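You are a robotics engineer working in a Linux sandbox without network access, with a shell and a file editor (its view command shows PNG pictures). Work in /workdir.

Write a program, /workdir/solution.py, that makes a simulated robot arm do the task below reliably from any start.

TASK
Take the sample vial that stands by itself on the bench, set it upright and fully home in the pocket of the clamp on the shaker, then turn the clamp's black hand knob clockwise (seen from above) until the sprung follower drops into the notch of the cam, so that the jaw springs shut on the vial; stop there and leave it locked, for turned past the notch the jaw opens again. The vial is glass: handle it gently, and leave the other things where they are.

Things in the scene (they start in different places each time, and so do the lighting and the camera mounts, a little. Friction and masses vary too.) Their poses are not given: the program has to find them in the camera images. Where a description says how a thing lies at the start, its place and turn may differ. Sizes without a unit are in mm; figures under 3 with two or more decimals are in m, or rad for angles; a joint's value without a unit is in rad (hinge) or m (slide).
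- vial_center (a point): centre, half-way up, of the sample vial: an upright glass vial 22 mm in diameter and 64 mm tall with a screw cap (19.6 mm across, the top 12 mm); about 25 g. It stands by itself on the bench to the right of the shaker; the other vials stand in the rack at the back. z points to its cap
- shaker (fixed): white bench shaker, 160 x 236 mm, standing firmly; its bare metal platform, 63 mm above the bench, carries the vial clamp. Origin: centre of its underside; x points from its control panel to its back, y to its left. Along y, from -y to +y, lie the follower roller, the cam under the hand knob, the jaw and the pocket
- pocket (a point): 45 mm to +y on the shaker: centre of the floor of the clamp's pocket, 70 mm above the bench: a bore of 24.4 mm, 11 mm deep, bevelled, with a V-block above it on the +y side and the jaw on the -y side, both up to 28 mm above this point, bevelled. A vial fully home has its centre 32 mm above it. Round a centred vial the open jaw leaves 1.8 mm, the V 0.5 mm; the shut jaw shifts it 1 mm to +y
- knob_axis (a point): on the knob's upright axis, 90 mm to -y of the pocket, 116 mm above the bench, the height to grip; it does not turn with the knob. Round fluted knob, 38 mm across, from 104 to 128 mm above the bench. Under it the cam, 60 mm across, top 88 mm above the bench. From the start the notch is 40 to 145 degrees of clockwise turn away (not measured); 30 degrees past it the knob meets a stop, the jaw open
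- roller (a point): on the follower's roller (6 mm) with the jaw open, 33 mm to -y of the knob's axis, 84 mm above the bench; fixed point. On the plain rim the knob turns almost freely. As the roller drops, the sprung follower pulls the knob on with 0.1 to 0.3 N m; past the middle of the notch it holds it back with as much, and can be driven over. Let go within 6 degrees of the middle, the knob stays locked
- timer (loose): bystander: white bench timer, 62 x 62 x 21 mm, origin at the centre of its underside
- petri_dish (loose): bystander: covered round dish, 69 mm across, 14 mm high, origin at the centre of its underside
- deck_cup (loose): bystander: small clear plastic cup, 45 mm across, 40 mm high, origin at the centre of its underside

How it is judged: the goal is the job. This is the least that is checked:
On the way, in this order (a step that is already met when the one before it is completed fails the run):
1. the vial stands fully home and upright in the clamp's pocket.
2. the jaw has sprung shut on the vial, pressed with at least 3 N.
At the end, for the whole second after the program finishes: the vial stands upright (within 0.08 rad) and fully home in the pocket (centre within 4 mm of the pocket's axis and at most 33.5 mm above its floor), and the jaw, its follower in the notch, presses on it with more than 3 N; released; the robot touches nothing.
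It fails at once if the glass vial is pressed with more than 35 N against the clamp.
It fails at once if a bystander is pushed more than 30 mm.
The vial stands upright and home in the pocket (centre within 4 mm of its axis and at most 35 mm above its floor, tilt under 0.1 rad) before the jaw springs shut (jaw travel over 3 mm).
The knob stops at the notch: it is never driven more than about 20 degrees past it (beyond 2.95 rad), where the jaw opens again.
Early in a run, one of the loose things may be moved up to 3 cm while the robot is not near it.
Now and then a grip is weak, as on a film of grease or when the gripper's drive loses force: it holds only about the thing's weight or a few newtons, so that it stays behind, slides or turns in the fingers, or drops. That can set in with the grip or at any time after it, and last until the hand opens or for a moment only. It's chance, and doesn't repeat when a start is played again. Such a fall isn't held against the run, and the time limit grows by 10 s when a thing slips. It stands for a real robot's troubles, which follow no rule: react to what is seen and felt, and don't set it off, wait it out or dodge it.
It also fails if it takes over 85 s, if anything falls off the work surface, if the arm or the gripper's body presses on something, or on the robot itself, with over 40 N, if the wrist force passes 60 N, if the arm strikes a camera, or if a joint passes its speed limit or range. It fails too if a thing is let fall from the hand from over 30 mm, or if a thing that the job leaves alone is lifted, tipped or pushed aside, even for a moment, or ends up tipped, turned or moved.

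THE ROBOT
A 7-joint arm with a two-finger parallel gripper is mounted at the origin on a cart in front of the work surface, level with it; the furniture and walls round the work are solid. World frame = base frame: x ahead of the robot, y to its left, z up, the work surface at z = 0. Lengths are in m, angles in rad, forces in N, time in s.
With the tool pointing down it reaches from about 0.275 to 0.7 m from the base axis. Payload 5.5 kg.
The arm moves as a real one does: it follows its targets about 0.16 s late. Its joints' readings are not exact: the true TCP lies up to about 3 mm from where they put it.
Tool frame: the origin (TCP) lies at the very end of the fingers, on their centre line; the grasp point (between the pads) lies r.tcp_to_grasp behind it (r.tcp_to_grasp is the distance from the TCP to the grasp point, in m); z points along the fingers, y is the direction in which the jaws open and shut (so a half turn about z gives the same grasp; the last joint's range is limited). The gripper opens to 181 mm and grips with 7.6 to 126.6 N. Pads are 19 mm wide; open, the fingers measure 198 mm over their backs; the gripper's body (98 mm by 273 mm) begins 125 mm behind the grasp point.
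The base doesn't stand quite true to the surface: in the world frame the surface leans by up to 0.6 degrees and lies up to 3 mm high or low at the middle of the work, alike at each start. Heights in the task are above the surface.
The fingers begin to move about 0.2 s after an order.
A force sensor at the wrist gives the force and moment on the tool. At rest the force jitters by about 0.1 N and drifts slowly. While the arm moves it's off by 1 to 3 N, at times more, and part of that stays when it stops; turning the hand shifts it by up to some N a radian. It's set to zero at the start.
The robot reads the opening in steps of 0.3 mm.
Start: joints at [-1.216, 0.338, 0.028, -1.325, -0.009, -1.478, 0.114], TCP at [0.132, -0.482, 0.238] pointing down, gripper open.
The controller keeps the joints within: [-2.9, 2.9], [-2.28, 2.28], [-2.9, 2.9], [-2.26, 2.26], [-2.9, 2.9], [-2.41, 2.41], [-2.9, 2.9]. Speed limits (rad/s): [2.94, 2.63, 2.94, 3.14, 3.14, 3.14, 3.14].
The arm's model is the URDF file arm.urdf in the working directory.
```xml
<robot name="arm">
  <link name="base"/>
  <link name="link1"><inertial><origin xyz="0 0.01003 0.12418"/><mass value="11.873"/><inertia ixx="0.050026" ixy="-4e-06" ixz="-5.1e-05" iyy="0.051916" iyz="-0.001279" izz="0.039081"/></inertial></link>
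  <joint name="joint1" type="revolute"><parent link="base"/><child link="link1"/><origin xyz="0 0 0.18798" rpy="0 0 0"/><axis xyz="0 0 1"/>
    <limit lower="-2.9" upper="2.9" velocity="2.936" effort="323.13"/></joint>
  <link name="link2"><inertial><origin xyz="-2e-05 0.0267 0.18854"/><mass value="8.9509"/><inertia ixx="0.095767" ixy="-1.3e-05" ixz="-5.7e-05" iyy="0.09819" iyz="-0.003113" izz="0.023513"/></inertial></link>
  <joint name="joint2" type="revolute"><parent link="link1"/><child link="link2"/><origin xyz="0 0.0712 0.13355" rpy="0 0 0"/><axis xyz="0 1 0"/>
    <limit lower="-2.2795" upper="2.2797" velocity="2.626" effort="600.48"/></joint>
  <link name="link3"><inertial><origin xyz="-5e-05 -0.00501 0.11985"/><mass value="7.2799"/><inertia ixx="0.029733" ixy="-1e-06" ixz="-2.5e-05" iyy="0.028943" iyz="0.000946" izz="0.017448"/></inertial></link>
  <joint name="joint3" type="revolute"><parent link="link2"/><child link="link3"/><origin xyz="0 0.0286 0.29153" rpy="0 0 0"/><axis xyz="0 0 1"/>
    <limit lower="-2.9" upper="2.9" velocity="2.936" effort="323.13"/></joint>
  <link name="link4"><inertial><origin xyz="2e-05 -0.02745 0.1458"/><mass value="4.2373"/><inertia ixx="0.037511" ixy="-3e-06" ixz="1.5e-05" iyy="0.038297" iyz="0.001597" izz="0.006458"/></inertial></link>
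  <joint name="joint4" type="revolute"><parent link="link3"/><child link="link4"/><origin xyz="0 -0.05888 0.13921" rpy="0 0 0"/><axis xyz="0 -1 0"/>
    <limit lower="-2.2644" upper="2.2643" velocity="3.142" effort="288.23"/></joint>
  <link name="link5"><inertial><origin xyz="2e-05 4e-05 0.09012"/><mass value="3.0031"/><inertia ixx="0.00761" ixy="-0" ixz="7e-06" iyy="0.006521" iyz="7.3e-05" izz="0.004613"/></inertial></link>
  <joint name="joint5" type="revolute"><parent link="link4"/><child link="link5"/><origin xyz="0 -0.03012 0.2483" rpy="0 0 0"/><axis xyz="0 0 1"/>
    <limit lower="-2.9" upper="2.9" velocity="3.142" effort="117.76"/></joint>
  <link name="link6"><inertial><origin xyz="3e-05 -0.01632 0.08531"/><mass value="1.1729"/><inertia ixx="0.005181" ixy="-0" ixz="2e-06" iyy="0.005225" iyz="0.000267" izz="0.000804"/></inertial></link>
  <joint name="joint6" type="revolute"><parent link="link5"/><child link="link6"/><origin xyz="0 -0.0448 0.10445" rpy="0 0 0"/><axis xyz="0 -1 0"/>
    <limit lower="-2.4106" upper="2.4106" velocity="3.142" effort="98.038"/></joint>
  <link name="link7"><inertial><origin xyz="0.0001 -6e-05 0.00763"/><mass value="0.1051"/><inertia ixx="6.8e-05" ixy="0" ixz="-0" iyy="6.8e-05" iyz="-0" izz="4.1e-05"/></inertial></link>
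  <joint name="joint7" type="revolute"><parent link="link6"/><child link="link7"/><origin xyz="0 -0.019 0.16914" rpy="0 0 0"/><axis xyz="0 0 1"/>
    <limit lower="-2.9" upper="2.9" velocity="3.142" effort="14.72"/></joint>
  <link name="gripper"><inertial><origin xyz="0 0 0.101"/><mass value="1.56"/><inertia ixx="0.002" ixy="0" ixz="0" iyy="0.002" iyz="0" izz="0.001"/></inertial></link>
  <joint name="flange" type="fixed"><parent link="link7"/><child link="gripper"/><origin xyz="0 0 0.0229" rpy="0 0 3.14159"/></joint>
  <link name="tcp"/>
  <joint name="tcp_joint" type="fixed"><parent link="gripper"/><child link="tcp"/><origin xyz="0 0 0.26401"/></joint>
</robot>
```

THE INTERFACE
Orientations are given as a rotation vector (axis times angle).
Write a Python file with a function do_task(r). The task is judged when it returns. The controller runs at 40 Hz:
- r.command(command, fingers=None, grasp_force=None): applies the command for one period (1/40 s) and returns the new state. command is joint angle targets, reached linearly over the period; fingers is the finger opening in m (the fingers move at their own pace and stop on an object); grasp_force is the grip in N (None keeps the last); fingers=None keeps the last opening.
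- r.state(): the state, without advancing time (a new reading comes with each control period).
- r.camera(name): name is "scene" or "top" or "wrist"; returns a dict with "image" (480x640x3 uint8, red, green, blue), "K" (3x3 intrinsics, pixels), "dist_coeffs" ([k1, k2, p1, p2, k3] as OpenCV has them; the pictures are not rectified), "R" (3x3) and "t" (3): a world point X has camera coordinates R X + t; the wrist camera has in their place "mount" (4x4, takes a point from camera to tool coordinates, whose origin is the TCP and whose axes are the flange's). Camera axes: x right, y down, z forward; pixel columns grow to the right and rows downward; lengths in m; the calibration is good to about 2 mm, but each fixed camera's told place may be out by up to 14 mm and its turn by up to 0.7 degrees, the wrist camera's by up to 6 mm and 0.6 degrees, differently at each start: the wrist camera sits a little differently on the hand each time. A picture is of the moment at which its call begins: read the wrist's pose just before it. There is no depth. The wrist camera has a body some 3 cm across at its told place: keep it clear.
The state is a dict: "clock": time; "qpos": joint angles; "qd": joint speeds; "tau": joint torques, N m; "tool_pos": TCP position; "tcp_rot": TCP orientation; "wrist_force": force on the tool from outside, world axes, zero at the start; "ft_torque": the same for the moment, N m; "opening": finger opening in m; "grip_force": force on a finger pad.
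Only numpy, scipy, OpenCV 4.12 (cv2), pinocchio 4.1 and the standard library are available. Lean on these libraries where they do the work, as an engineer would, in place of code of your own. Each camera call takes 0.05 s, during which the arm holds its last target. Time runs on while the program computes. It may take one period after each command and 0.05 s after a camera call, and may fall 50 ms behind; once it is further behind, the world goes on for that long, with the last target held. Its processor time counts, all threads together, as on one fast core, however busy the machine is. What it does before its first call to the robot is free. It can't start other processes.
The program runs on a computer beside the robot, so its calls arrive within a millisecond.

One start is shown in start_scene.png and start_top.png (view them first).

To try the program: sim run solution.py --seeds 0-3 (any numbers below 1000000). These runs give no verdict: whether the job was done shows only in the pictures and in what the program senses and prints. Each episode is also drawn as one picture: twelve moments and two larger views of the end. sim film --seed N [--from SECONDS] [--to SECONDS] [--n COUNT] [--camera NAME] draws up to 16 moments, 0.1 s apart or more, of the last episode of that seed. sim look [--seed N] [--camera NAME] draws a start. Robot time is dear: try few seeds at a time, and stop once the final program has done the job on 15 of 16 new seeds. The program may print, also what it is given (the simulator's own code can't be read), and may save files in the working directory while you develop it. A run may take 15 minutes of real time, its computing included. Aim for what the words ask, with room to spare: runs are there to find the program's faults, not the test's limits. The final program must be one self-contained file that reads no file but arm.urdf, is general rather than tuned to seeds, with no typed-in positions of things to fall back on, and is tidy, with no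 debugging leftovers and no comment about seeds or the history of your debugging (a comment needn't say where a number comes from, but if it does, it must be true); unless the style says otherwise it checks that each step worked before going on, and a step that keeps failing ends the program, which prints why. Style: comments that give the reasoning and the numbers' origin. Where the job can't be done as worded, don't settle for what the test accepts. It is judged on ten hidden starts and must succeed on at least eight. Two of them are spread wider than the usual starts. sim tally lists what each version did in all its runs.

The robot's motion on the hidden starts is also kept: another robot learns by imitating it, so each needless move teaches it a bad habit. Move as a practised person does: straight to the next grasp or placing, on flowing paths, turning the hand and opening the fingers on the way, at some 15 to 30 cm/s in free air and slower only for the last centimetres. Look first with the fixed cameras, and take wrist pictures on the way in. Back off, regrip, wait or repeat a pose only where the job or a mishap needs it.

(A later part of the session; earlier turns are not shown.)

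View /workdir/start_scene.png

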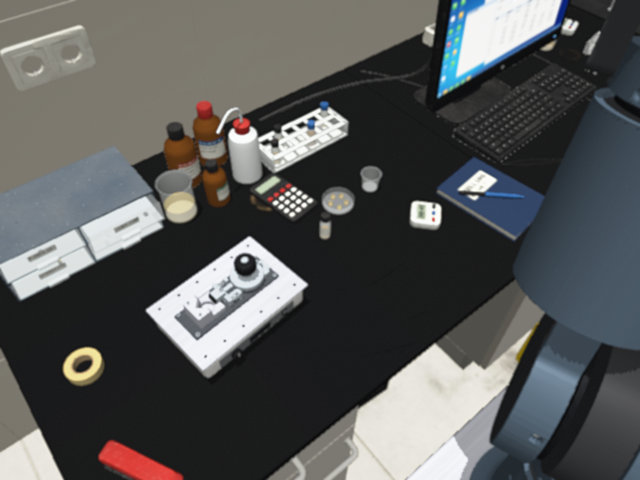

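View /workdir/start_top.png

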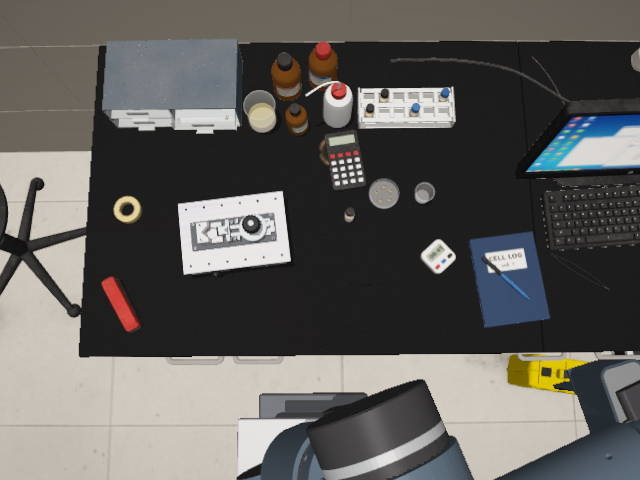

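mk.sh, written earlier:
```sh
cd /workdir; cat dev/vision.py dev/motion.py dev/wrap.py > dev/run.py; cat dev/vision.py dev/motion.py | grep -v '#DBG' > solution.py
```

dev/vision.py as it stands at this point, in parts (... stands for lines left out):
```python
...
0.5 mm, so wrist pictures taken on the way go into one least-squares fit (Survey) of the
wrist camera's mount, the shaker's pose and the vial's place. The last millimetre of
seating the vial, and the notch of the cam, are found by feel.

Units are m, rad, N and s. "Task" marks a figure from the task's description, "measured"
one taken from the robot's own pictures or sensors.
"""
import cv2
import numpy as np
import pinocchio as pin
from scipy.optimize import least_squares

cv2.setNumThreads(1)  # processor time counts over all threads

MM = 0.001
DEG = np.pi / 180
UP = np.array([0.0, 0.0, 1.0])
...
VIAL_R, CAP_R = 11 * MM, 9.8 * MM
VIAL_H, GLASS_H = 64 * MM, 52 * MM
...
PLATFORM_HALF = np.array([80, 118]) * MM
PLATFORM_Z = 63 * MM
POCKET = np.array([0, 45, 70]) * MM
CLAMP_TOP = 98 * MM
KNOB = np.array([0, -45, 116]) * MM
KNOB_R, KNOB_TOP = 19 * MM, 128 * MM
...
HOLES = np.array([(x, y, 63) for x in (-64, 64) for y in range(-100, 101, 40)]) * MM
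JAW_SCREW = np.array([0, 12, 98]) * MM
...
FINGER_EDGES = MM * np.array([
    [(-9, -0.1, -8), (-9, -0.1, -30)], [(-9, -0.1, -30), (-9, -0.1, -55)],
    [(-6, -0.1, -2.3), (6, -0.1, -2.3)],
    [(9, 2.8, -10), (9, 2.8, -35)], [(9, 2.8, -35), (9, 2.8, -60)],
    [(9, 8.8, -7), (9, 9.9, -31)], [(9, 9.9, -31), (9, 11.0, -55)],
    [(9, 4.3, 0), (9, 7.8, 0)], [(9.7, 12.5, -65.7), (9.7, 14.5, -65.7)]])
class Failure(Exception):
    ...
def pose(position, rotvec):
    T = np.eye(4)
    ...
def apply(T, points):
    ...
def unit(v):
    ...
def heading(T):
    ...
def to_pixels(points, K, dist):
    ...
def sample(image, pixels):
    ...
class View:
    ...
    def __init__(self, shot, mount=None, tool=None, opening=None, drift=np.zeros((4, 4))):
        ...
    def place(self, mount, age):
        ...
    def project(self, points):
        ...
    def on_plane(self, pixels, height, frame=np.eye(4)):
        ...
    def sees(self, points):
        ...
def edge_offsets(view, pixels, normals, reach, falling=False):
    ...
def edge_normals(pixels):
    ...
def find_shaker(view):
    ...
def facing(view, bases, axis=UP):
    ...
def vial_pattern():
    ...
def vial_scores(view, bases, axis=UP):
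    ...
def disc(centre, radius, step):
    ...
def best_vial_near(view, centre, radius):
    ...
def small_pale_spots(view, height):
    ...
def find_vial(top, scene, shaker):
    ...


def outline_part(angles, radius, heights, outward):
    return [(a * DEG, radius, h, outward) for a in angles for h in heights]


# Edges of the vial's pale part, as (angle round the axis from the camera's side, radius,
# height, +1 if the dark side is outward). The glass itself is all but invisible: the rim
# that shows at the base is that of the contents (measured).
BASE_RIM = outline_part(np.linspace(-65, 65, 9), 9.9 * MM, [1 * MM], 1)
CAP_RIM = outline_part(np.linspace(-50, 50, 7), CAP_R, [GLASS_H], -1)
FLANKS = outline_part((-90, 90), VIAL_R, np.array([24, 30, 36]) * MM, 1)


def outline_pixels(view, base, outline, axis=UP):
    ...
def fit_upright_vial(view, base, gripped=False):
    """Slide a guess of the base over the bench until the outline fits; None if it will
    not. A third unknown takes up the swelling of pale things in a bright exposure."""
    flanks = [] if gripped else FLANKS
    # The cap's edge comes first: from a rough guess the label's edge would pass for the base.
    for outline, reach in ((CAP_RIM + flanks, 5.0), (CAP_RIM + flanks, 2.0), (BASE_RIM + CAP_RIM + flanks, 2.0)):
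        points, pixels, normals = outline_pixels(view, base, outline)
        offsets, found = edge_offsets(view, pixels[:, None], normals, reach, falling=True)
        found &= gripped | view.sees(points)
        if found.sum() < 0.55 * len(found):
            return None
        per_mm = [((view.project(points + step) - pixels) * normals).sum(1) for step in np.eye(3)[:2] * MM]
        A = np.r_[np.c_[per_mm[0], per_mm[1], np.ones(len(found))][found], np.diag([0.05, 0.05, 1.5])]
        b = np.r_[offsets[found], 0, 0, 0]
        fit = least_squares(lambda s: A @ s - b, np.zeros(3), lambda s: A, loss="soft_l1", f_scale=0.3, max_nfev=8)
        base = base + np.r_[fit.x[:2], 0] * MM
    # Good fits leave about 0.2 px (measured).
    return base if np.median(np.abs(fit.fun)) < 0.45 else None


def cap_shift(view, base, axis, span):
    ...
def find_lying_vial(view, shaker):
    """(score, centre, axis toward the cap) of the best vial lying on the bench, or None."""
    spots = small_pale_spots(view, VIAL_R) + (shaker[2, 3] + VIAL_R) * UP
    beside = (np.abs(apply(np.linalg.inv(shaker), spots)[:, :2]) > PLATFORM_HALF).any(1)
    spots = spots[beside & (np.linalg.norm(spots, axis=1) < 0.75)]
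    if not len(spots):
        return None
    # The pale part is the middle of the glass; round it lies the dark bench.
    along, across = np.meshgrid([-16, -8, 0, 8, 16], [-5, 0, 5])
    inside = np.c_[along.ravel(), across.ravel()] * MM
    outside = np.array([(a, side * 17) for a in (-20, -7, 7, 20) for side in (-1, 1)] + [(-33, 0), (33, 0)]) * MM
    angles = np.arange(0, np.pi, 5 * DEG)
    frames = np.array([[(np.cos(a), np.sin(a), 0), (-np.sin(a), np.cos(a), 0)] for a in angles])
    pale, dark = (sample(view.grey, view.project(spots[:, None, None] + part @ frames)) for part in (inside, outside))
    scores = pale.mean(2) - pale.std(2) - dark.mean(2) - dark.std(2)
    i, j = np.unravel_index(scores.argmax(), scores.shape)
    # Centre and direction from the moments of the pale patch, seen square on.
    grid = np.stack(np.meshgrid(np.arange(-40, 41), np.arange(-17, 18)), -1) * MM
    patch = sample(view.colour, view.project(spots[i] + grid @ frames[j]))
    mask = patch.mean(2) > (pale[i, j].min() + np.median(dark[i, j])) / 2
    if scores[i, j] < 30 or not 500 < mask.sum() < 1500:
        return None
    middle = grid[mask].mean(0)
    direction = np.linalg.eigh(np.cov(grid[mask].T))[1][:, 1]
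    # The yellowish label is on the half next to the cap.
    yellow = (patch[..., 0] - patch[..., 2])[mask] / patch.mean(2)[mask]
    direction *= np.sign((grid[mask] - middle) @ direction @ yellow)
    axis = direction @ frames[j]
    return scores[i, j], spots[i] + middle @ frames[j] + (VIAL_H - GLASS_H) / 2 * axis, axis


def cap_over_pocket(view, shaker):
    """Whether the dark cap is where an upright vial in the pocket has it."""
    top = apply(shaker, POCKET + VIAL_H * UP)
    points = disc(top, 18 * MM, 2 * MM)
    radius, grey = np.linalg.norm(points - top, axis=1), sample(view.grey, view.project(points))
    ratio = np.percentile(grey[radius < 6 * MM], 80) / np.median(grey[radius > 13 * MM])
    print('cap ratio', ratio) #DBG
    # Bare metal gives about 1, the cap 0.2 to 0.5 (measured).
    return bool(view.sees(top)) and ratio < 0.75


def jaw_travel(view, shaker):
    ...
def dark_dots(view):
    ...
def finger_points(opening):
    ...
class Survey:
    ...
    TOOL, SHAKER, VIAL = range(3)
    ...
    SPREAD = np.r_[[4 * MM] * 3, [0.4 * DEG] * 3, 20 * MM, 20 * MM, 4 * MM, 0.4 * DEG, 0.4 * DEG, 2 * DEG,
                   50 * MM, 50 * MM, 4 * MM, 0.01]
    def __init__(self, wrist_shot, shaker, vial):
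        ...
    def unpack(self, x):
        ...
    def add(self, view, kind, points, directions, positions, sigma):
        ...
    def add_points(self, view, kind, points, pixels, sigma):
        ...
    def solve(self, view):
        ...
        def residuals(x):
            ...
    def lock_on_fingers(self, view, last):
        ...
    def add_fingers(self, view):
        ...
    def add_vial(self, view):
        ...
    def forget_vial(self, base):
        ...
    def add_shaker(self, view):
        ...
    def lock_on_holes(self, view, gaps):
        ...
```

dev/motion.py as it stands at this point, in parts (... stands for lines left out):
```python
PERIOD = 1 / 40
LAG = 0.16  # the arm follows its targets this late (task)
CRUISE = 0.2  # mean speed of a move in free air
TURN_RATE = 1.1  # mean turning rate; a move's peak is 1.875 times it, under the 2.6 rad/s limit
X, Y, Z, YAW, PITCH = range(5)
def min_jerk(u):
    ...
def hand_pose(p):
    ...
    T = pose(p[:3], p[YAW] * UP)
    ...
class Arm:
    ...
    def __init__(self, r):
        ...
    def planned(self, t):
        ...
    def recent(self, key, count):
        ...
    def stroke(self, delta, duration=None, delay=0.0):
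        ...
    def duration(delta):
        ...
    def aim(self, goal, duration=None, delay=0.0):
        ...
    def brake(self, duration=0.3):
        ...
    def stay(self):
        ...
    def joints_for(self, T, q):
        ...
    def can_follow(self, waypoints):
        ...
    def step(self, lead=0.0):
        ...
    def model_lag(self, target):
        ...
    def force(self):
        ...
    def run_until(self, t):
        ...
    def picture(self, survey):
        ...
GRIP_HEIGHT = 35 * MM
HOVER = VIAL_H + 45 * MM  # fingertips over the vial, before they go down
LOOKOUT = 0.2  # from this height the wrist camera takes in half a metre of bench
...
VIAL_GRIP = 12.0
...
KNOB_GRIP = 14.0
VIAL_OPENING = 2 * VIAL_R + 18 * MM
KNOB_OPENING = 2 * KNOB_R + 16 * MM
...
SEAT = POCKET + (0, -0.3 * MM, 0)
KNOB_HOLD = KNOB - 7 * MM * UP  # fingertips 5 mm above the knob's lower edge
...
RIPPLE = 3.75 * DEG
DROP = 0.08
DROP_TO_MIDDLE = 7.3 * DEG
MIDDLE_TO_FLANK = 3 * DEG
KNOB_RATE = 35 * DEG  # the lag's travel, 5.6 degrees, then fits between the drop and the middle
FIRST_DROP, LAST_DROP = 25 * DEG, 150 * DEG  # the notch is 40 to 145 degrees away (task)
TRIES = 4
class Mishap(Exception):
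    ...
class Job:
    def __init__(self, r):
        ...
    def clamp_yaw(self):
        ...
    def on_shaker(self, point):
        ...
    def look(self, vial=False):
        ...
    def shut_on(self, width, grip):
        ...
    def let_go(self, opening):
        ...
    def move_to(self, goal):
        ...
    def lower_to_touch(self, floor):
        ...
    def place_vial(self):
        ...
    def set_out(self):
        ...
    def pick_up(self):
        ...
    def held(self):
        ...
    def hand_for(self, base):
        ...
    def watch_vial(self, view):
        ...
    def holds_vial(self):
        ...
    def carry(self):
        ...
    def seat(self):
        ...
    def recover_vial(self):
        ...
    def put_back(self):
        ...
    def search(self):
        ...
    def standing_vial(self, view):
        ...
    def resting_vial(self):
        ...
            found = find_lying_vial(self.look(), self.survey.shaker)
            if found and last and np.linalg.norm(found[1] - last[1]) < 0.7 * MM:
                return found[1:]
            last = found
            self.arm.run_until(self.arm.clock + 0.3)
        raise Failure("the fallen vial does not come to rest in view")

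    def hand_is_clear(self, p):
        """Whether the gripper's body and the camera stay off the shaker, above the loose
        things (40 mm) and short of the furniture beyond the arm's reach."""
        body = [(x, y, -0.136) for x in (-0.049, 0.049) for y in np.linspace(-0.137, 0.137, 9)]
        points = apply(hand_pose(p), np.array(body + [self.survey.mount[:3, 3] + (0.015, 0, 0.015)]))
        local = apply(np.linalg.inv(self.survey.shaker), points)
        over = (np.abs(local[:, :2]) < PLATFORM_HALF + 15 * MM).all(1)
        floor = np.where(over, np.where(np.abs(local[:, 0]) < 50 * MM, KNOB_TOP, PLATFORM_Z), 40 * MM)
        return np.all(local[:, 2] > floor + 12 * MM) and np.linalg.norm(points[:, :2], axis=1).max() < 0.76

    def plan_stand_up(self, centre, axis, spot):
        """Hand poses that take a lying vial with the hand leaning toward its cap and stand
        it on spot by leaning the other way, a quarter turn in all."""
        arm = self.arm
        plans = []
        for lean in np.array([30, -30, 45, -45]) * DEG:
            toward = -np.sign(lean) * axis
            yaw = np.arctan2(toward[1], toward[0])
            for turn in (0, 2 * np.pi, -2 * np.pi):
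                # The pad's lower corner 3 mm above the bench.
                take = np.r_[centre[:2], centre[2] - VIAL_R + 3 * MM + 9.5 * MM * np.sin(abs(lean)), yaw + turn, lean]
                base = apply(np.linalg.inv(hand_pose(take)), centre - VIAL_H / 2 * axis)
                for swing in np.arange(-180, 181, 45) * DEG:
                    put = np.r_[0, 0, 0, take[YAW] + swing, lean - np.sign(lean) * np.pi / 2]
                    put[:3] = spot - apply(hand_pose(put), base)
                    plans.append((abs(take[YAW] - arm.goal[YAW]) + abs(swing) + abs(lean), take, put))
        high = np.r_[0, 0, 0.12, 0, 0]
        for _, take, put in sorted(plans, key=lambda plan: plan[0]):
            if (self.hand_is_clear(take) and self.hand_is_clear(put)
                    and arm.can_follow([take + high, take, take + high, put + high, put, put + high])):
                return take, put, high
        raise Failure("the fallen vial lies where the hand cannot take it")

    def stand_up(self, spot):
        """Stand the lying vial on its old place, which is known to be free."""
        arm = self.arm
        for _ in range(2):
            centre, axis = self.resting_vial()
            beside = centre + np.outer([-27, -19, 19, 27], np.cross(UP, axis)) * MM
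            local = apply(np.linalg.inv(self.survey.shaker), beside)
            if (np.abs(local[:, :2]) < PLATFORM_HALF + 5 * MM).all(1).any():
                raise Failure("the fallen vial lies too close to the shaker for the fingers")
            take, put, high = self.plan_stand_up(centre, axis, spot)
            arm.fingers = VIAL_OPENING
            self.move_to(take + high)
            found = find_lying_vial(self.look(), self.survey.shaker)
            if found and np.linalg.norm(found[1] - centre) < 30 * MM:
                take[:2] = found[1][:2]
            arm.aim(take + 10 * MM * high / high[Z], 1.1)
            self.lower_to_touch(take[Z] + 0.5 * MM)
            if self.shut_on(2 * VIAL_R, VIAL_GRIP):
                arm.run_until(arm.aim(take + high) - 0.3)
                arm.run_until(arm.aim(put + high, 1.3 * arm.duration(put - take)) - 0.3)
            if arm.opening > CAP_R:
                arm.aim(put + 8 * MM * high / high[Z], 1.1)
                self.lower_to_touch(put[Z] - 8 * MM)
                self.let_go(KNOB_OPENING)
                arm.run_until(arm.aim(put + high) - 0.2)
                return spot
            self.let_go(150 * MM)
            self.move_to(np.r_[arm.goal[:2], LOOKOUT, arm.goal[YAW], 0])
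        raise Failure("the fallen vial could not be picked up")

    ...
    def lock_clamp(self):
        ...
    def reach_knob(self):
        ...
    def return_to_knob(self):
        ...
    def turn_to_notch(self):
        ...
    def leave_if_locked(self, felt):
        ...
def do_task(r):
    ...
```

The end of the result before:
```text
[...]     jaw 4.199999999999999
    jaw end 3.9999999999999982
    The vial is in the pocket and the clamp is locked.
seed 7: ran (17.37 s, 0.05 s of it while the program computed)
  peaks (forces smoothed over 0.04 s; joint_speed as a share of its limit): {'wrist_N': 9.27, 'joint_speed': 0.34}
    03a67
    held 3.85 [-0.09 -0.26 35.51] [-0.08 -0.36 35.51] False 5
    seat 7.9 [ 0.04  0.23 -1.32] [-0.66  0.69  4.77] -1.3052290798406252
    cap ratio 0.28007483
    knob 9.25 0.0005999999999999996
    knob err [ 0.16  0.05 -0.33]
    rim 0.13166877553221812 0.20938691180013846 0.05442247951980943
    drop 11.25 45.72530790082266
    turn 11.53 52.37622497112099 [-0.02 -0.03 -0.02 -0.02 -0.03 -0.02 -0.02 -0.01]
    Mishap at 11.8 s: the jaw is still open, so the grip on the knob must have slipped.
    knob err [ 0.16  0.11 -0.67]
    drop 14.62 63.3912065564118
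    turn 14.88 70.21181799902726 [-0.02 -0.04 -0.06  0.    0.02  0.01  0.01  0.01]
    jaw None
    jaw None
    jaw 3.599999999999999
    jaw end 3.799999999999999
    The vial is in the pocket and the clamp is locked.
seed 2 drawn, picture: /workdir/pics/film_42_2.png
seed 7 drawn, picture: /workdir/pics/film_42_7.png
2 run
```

```bash
cd /workdir; sim film --seed 0 --from 4.5 --to 19 --n 16 --camera scene; sim film --seed 1 --from 4.7 --to 8.3 --n 8 --camera wrist; grep -v shift data/run_91828.txt | cut -c1-130 | sed -n 5,40p
```

```text
picture: /workdir/pics/part_0_0.png
picture: /workdir/pics/part_1_1.png
held 3.42 [ 0.42 -0.34 35.53] [-0.05 -0.4  35.53] False 4
look 3.73 4 0 [ 2.31 -2.02  1.33] [0.1  0.18 0.24] [582.88 121.36  -0.51] [ 526.01 -230.11   -0.77]
look 4.03 4 0 [ 2.31 -2.02  1.33] [0.1  0.18 0.24] [582.88 121.36  -0.52] [ 526.02 -230.11   -0.8 ]
look 4.33 4 0 [ 2.31 -2.02  1.33] [0.1  0.18 0.24] [582.88 121.36  -0.52] [ 526.01 -230.11   -0.8 ]
look 4.62 4 1 [ 2.3  -2.03  1.32] [0.1  0.18 0.24] [575.89 122.92  -1.47] [ 525.97 -230.22   -1.27]
Mishap at 4.7 s: the grip on the vial is weak.
look 5.85 4 1 [ 2.3  -2.02  1.32] [0.1  0.18 0.24] [575.9  122.91  -1.4 ] [ 525.97 -230.21   -1.27]
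look 6.4 4 1 [ 2.3  -2.02  1.32] [0.1  0.18 0.24] [575.9  122.91  -1.39] [ 525.97 -230.21   -1.26]
cap ratio nan
look 6.47 4 1 [ 2.3  -2.02  1.32] [0.1  0.18 0.24] [575.9  122.91  -1.39] [ 525.97 -230.21   -1.26]
look 6.85 4 1 [ 2.27 -2.16  1.39] [0.1  0.22 0.25] [575.99 122.85  -1.51] [ 526.02 -230.32   -1.42]
look 8.0 4 2 [ 2.28 -2.14  1.43] [0.1  0.22 0.25] [573.65 121.71  -1.56] [ 526.04 -230.32   -1.42]
look 16.43 0 2 [ 2.31 -2.42  1.49] [0.09 0.29 0.25] [574.21 120.53  -2.11] [ 525.92 -230.45   -1.53]
look 16.75 0 2 [ 2.32 -2.42  1.44] [0.09 0.29 0.26] [574.21 120.52  -2.09] [ 525.91 -230.45   -1.51]
look 17.07 0 2 [ 2.34 -2.36  1.45] [0.09 0.28 0.26] [574.19 120.54  -2.06] [ 525.93 -230.44   -1.49]
look 17.4 0 2 [ 2.35 -2.4   1.47] [0.09 0.28 0.26] [574.18 120.57  -2.1 ] [ 525.92 -230.45   -1.51]
look 17.73 0 2 [ 2.36 -2.4   1.47] [0.09 0.28 0.26] [574.18 120.58  -2.09] [ 525.92 -230.45   -1.51]
Mishap at 17.9 s: the wrist camera does not show the vial standing there.
look 18.02 0 2 [ 2.39 -2.42  1.48] [0.08 0.29 0.26] [574.2  120.59  -2.1 ] [ 525.92 -230.45   -1.52]
look 18.9 0 2 [ 2.39 -2.42  1.48] [0.08 0.29 0.26] [574.38 120.52  -2.05] [ 525.92 -230.44   -1.49]
cap ratio nan
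look 18.98 0 2 [ 2.39 -2.42  1.48] [0.08 0.29 0.26] [574.38 120.52  -2.05] [ 525.93 -230.44   -1.49]
look 19.38 0 2 [ 2.33 -2.46  1.52] [0.09 0.3  0.27] [574.44 120.53  -2.07] [ 525.93 -230.44   -1.5 ]
look 20.12 0 2 [ 2.33 -2.46  1.52] [0.09 0.3  0.27] [574.32 120.57  -2.08] [ 525.93 -230.44   -1.51]
look 28.68 0 3 [ 2.34 -2.55  1.54] [0.09 0.32 0.27] [574.25 121.59  -2.77] [ 525.84 -230.94   -1.91]
look 29.0 0 4 [ 2.33 -2.58  1.55] [0.09 0.33 0.27] [574.31 122.61  -3.73] [ 525.48 -230.88   -2.91]
look 29.32 0 4 [ 2.34 -2.58  1.54] [0.09 0.33 0.27] [574.28 122.6   -3.71] [ 525.55 -230.92   -2.89]
look 29.65 0 4 [ 2.35 -2.57  1.55] [0.09 0.33 0.27] [574.3  122.59  -3.69] [ 525.56 -230.92   -2.87]
look 29.98 0 4 [ 2.36 -2.56  1.55] [0.09 0.33 0.27] [574.3  122.6   -3.69] [ 525.58 -230.92   -2.87]
Mishap at 30.2 s: the wrist camera does not show the vial standing there.
look 30.27 0 4 [ 2.35 -2.56  1.53] [0.09 0.33 0.27] [574.31 122.62  -3.68] [ 525.57 -230.92   -2.86]
look 31.15 0 4 [ 2.35 -2.57  1.53] [0.09 0.33 0.27] [574.45 122.59  -3.62] [ 525.57 -230.91   -2.82]
cap ratio nan
look 31.7 0 4 [ 2.3  -2.58  1.57] [0.1  0.33 0.28] [574.49 122.56  -3.61] [ 525.61 -230.91   -2.8 ]
cap ratio nan
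look 33.95 0 5 [ 2.27 -2.58  1.66] [0.1  0.33 0.28] [575.81 123.26  -3.49] [ 525.61 -230.91   -2.8 ]
```

View /workdir/pics/part_0_0.png

View /workdir/pics/part_1_1.png

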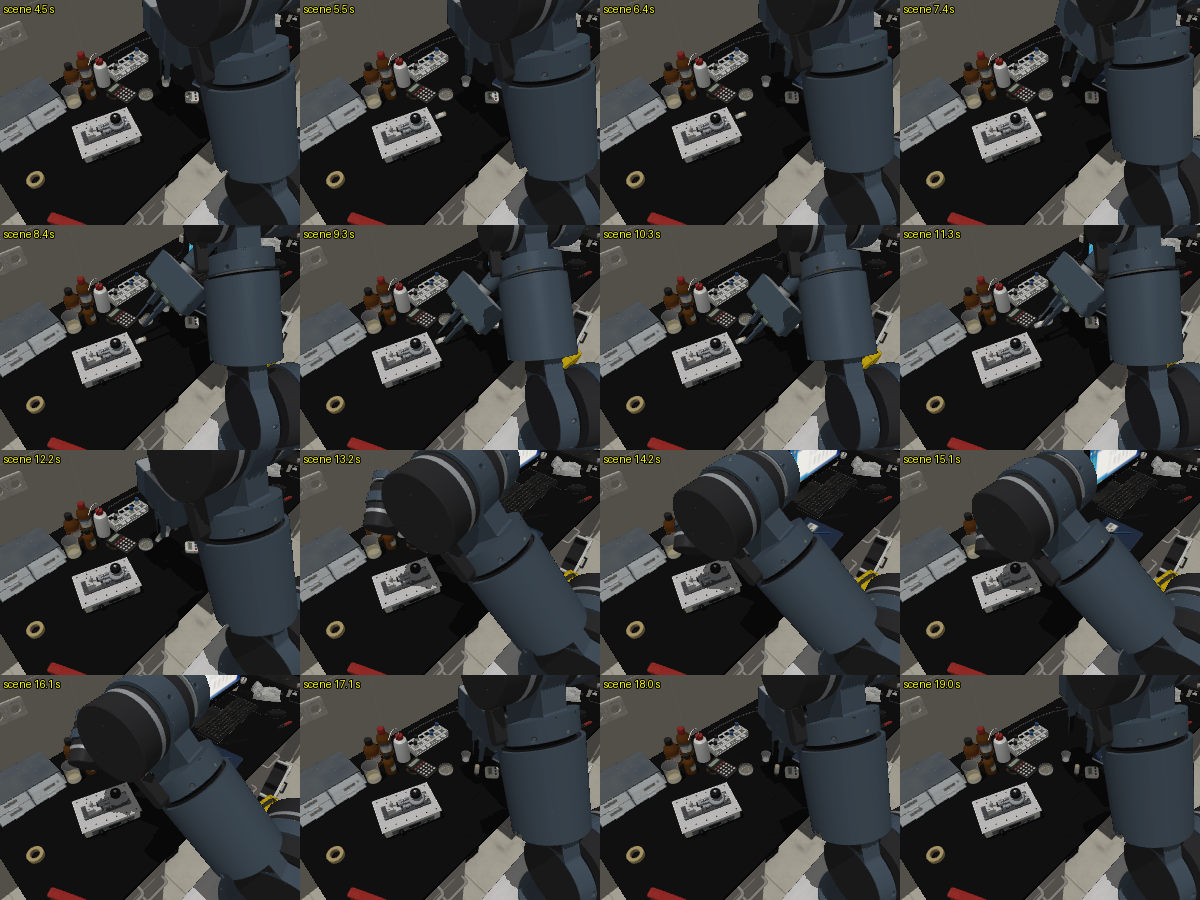

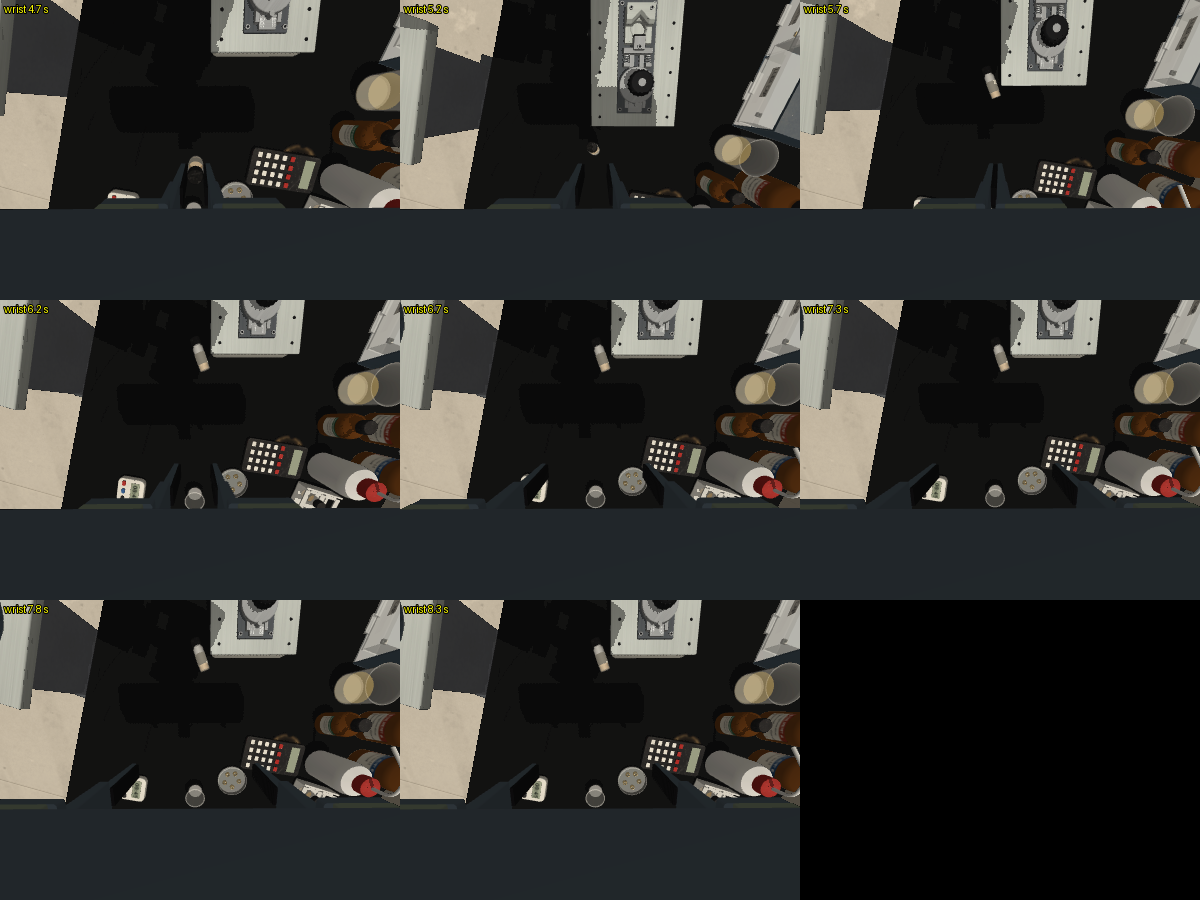

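```bash
cd /workdir; cat > dev/t6.py <<'E'
from vision import *
import pickle,sys
np.set_printoptions(precision=2,suppress=True,linewidth=220)
ims=[]
for key,ts in (('91828',(6.4,7.95,16.7,19.3,20.07)),('88e02',(7.0,))):
  shots,log=pickle.load(open(f'data/run_{key}.pkl','rb')); S=find_shaker(View(shots[0][2]))
  for t in ts:
    n,s,c=min(shots[3:],key=lambda a:abs(a[1]['clock']-t)); T=pose(s['tool_pos'],s['tcp_rot']); w=View(c,c['mount'],T,s['opening'])
    f=find_lying_vial(w,S); print(t,f and (f[0],f[1]*1e3,f[2]))
    p=w.project(f[1] if f else np.array([.526,-.23,.03])); o=np.clip(p.astype(int)-45,0,None)
    im=cv2.resize(c['image'][o[1]:o[1]+90,o[0]:o[0]+90,::-1],(540,540),interpolation=cv2.INTER_CUBIC); im=(255*(im/255.)**.7).astype(np.uint8)
    if f: cv2.arrowedLine(im,tuple(((p-o)*6).astype(int)),tuple(((w.project(f[1]+.032*f[2])-o)*6).astype(int)),(0,0,255))
    ims.append(im)
cv2.imwrite('pics/a.png',np.vstack([np.hstack(ims[:3]),np.hstack(ims[3:])]))
E
python dev/t6.py
```

View /workdir/pics/a.png

```text
6.4 (np.float32(167.2015), array([566.51, -60.35,  11.  ]), array([-0.3 , -0.95,  0.  ]))
7.95 (np.float32(151.83846), array([564.72, -61.99,  11.  ]), array([-0.29, -0.96,  0.  ]))
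16.7 None
19.3 (np.float32(70.572075), array([ 519.75, -246.78,   11.  ]), array([0.46, 0.89, 0.  ]))
20.07 None
7.0 (np.float32(98.055046), array([511.19,  58.85,  11.  ]), array([ 0.62, -0.79,  0.  ]))
```

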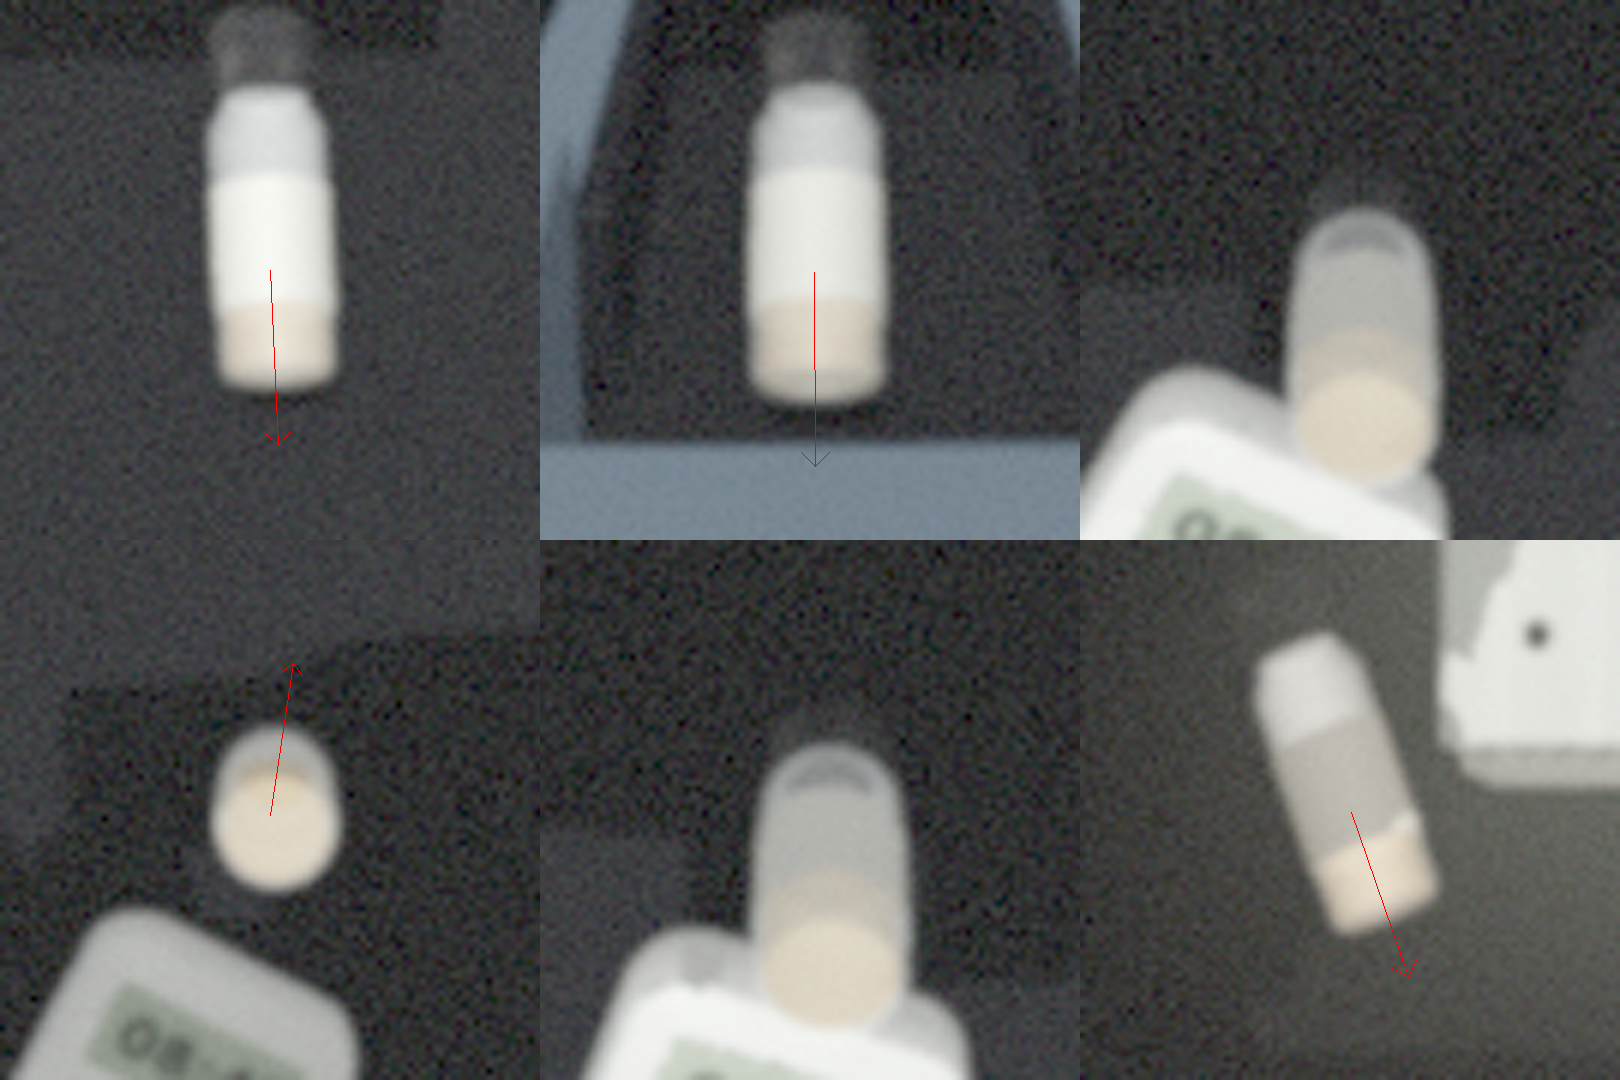

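```bash
cd /workdir; cat > dev/ed.py <<'E'
def rep(s,a,b):
    assert a in s,a
    return s.replace(a,b)
def between(s,a,b,new):
    i=s.index(a); j=s.index(b,i); return s[:i]+new+s[j:]
E
cat > dev/e1.py <<'E'
from ed import *
s=open('dev/vision.py').read()
s=between(s,"    direction = np.linalg.eigh","    axis = direction",'''    spread, directions = np.linalg.eigh(np.cov(grid[mask].T))
    if spread[1] < 3.5 * spread[0]:  # 52 by 22 mm gives 5.6
        return None
    # The yellowish contents show at the end away from the cap.
    yellow = (patch[..., 0] - patch[..., 2])[mask] / patch.mean(2)[mask]
    direction = directions[:, 1] * -np.sign((grid[mask] - middle) @ directions[:, 1] @ yellow)
''')
s=rep(s,'''The glass itself is all but invisible: the rim
# that shows at the base is that of the contents (measured).''','''The rim that shows at the base lies about 1 mm
# inside the glass (measured).''')
s=rep(s,"from a rough guess the label's edge would pass for the base.","from a rough guess, a band on the glass would pass for the base.")
s=rep(s,'''    points = disc(top, 18 * MM, 2 * MM)
''','''    if not view.sees(top):
        return False
    points = disc(top, 18 * MM, 2 * MM)
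''')
s=rep(s,"np.median(grey[radius > 13 * MM])","(np.median(grey[radius > 13 * MM]) + 1)")
s=rep(s,'''    # Bare metal gives about 1, the cap 0.2 to 0.5 (measured).
    return bool(view.sees(top)) and ratio < 0.75''','''    return ratio < 0.7  # the empty pocket gives over 0.9, the cap 0.2 to 0.5 (measured)''')
open('dev/vision.py','w').write(s)
s=open('dev/motion.py').read()
s=between(s,"    def hand_is_clear","    def plan_stand_up",'''    def hand_is_clear(self, p):
        """Whether the open fingers stay off the shaker, and the gripper's body and the camera
        stay over it, over the loose things (40 mm) and short of the furniture at the back."""
        half = VIAL_OPENING / 2
        fingers = [(x, side * (half + 9 * MM - 0.05 * z), z)
                   for x in (-9.5 * MM, 9.5 * MM) for side in (-1, 1) for z in np.linspace(0, -66 * MM, 7)]
        body = [(x, y, -0.136) for x in (-0.049, 0.049) for y in np.linspace(-0.137, 0.137, 9)]
        body.append(self.survey.mount[:3, 3] + (0.015, 0, 0.015))
        points = apply(hand_pose(p), np.array(fingers + body))
        local = apply(np.linalg.inv(self.survey.shaker), points)
        is_body = np.arange(len(points)) >= len(fingers)
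        over = (np.abs(local[:, :2]) < PLATFORM_HALF + np.where(is_body, 15 * MM, 3 * MM)[:, None]).all(1)
        clamp = over & is_body & (np.abs(local[:, 0]) < 50 * MM)
        floor = np.select([clamp, over, is_body], [KNOB_TOP, PLATFORM_Z, 40 * MM], -np.inf)
        return np.all(local[:, 2] > floor + 10 * MM) and np.linalg.norm(points[:, :2], axis=1).max() < 0.76

''')
s=between(s,"        plans = []\n","    def stand_up",'''        high = np.r_[0, 0, 0.12, 0, 0]
        takes = []
        for lean, along, turn in product(np.array([30, -30, 45, -45]) * DEG, (0, -12 * MM, 10 * MM),
                                         (0, 2 * np.pi, -2 * np.pi)):
            toward = -np.sign(lean) * axis
            take = np.r_[centre + along * axis, np.arctan2(toward[1], toward[0]) + turn, lean]
            take[Z] += 3 * MM - VIAL_R + 9.5 * MM * np.sin(abs(lean))  # the pad's corner 3 mm above the bench
            takes.append(take)
        # The least turning first, and the middle of the vial before its ends.
        takes.sort(key=lambda p: abs(p[YAW] - arm.goal[YAW]) + abs(p[PITCH]) + 50 * np.linalg.norm(p[:2] - centre[:2]))
        for take in takes:
            if not (self.hand_is_clear(take) and self.hand_is_clear(take + high / 3) and arm.can_follow([take + high, take])):
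                continue
            base = apply(np.linalg.inv(hand_pose(take)), centre - VIAL_H / 2 * axis)
            for swing in sorted(np.arange(-180, 181, 45) * DEG, key=abs):
                put = np.r_[0, 0, 0, take[YAW] + swing, take[PITCH] - np.sign(take[PITCH]) * np.pi / 2]
                put[:3] = spot - apply(hand_pose(put), base)
                if self.hand_is_clear(put) and arm.can_follow([take + high, put + high, put]):
                    return take, put, high
        raise Failure("the fallen vial lies where the hand cannot take it")

''')
s=between(s,"            beside = centre +","            take, put, high","")
s=rep(s,"take[:2] = found[1][:2]","take[:2] += (found[1] - centre)[:2]")
open('dev/motion.py','w').write(s)
s=open('dev/vision.py').read()
s=rep(s,"import cv2\n","from itertools import product\n\nimport cv2\n")
open('dev/vision.py','w').write(s)
E
python dev/e1.py; sh dev/mk.sh; F='grep -v -e printed'; sim run dev/inject_drop.py --seeds 0,1,4 | $F; sim run dev/inject_stay.py --seeds 5 | $F;  sim run dev/inject_miss.py --seeds 8 | $F
```

```text
seed 0: ran (8.2 s, 0.05 s of it while the program computed)
  peaks (forces smoothed over 0.04 s; joint_speed as a share of its limit): {'wrist_N': 11.95, 'joint_speed': 0.41}
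    91828
    held 3.42 [ 0.42 -0.34 35.53] [-0.05 -0.4  35.53] False 4
    Mishap at 4.7 s: the grip on the vial is weak.
    Stopped: the fallen vial lies where the hand cannot take it.
seed 1: ran (20.1 s, 0.05 s of it while the program computed)
  peaks (forces smoothed over 0.04 s; joint_speed as a share of its limit): {'wrist_N': 16.05, 'joint_speed': 0.43}
    88e02
    held 3.9 [ 0.48 -0.17 35.38] [ 0.   -0.14 35.38] False 4
    Mishap at 5.0 s: the grip on the vial is weak.
    held 8.93 [-0.03 -0.34 35.52] [-0.03 -0.34 35.52] True 4
    seat 12.28 [-0.06  0.37 -0.67] [-0.68 -0.37  8.01] -0.6671696808922545
    cap ratio 0.46878305
    knob 13.62 0.0003999999999999995
    knob err [ 0.19  0.23 -0.45]
    rim 0.13465697024448453 0.20958257165494218 0.06066430952978826
    drop 17.32 105.24777313654815
    turn 17.6 112.03868818208738 [-0.03 -0.04  0.    0.03  0.03  0.04  0.04  0.04]
    jaw None
    jaw None
    jaw 3.799999999999999
    jaw end 3.799999999999999
    The vial is in the pocket and the clamp is locked.
seed 4: ran (11.67 s, 0.05 s of it while the program computed)
  peaks (forces smoothed over 0.04 s; joint_speed as a share of its limit): {'wrist_N': 6.76, 'joint_speed': 0.36}
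    dfcc6
    held 3.75 [-0.13 -0.38 35.53] [-0.04 -0.35 35.53] False 5
    Mishap at 4.8 s: the grip on the vial is weak.
    Stopped: the fallen vial lies where the hand cannot take it.
seed 0 drawn, picture: /workdir/pics/film_45_0.png
seed 1 drawn, picture: /workdir/pics/film_45_1.png
seed 4 drawn, picture: /workdir/pics/film_45_4.png
3 run
seed 5: ran (16.9 s, 0.07 s of it while the program computed)
  peaks (forces smoothed over 0.04 s; joint_speed as a share of its limit): {'wrist_N': 13.84, 'joint_speed': 0.39}
    0c8dc
    held 3.48 [-0.13 -0.38 35.56] [-0.09 -0.46 35.56] False 3
    Mishap at 4.2 s: the grip on the vial is weak.
    held 6.78 [-0.02 -0.47 35.59] [-0.2  -0.42 35.59] False 8
    seat 10.75 [ 0.09 -0.01 -1.36] [-0.16 -0.09  3.03] -1.348042972692115
    cap ratio 0.3162476
    knob 12.1 -4.440892098500626e-19
    knob err [ 0.11  0.06 -0.41]
    rim 0.135663378577656 0.21563032883021085 0.05900867742398884
    drop 14.1 45.72916563504275
    turn 14.38 52.729560208345916 [-0.04 -0.08 -0.07 -0.01 -0.    0.    0.01  0.  ]
    jaw 3.3999999999999986
    jaw end 3.3999999999999986
    The vial is in the pocket and the clamp is locked.
seed 5 drawn, picture: /workdir/pics/film_46_5.png
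1 run
seed 8: ran (14.62 s)
  peaks (forces smoothed over 0.04 s; joint_speed as a share of its limit): {'wrist_N': 18.97, 'joint_speed': 0.37}
    5a541
    held 3.8 [ 0.15 -0.33 35.55] [-0.07 -0.37 35.55] False 5
    seat 7.22 [-0.31  0.54  0.84] [-0.18 -3.79  3.07] -4.951117656719024
    cap ratio 0.26323992
    knob 8.6 0.0003999999999999995
    knob err [ 0.1  -0.02 -0.44]
    rim 0.12193545036042457 0.19576871144090643 0.0584695725669521
    drop 11.88 90.34595852979773
    turn 12.18 97.58354546995972 [-0.07 -0.07 -0.05 -0.02  0.01  0.01  0.02  0.01]
    jaw 3.9999999999999982
    jaw end 3.799999999999999
    The vial is in the pocket and the clamp is locked.
seed 8 drawn, picture: /workdir/pics/film_47_8.png
1 run
```

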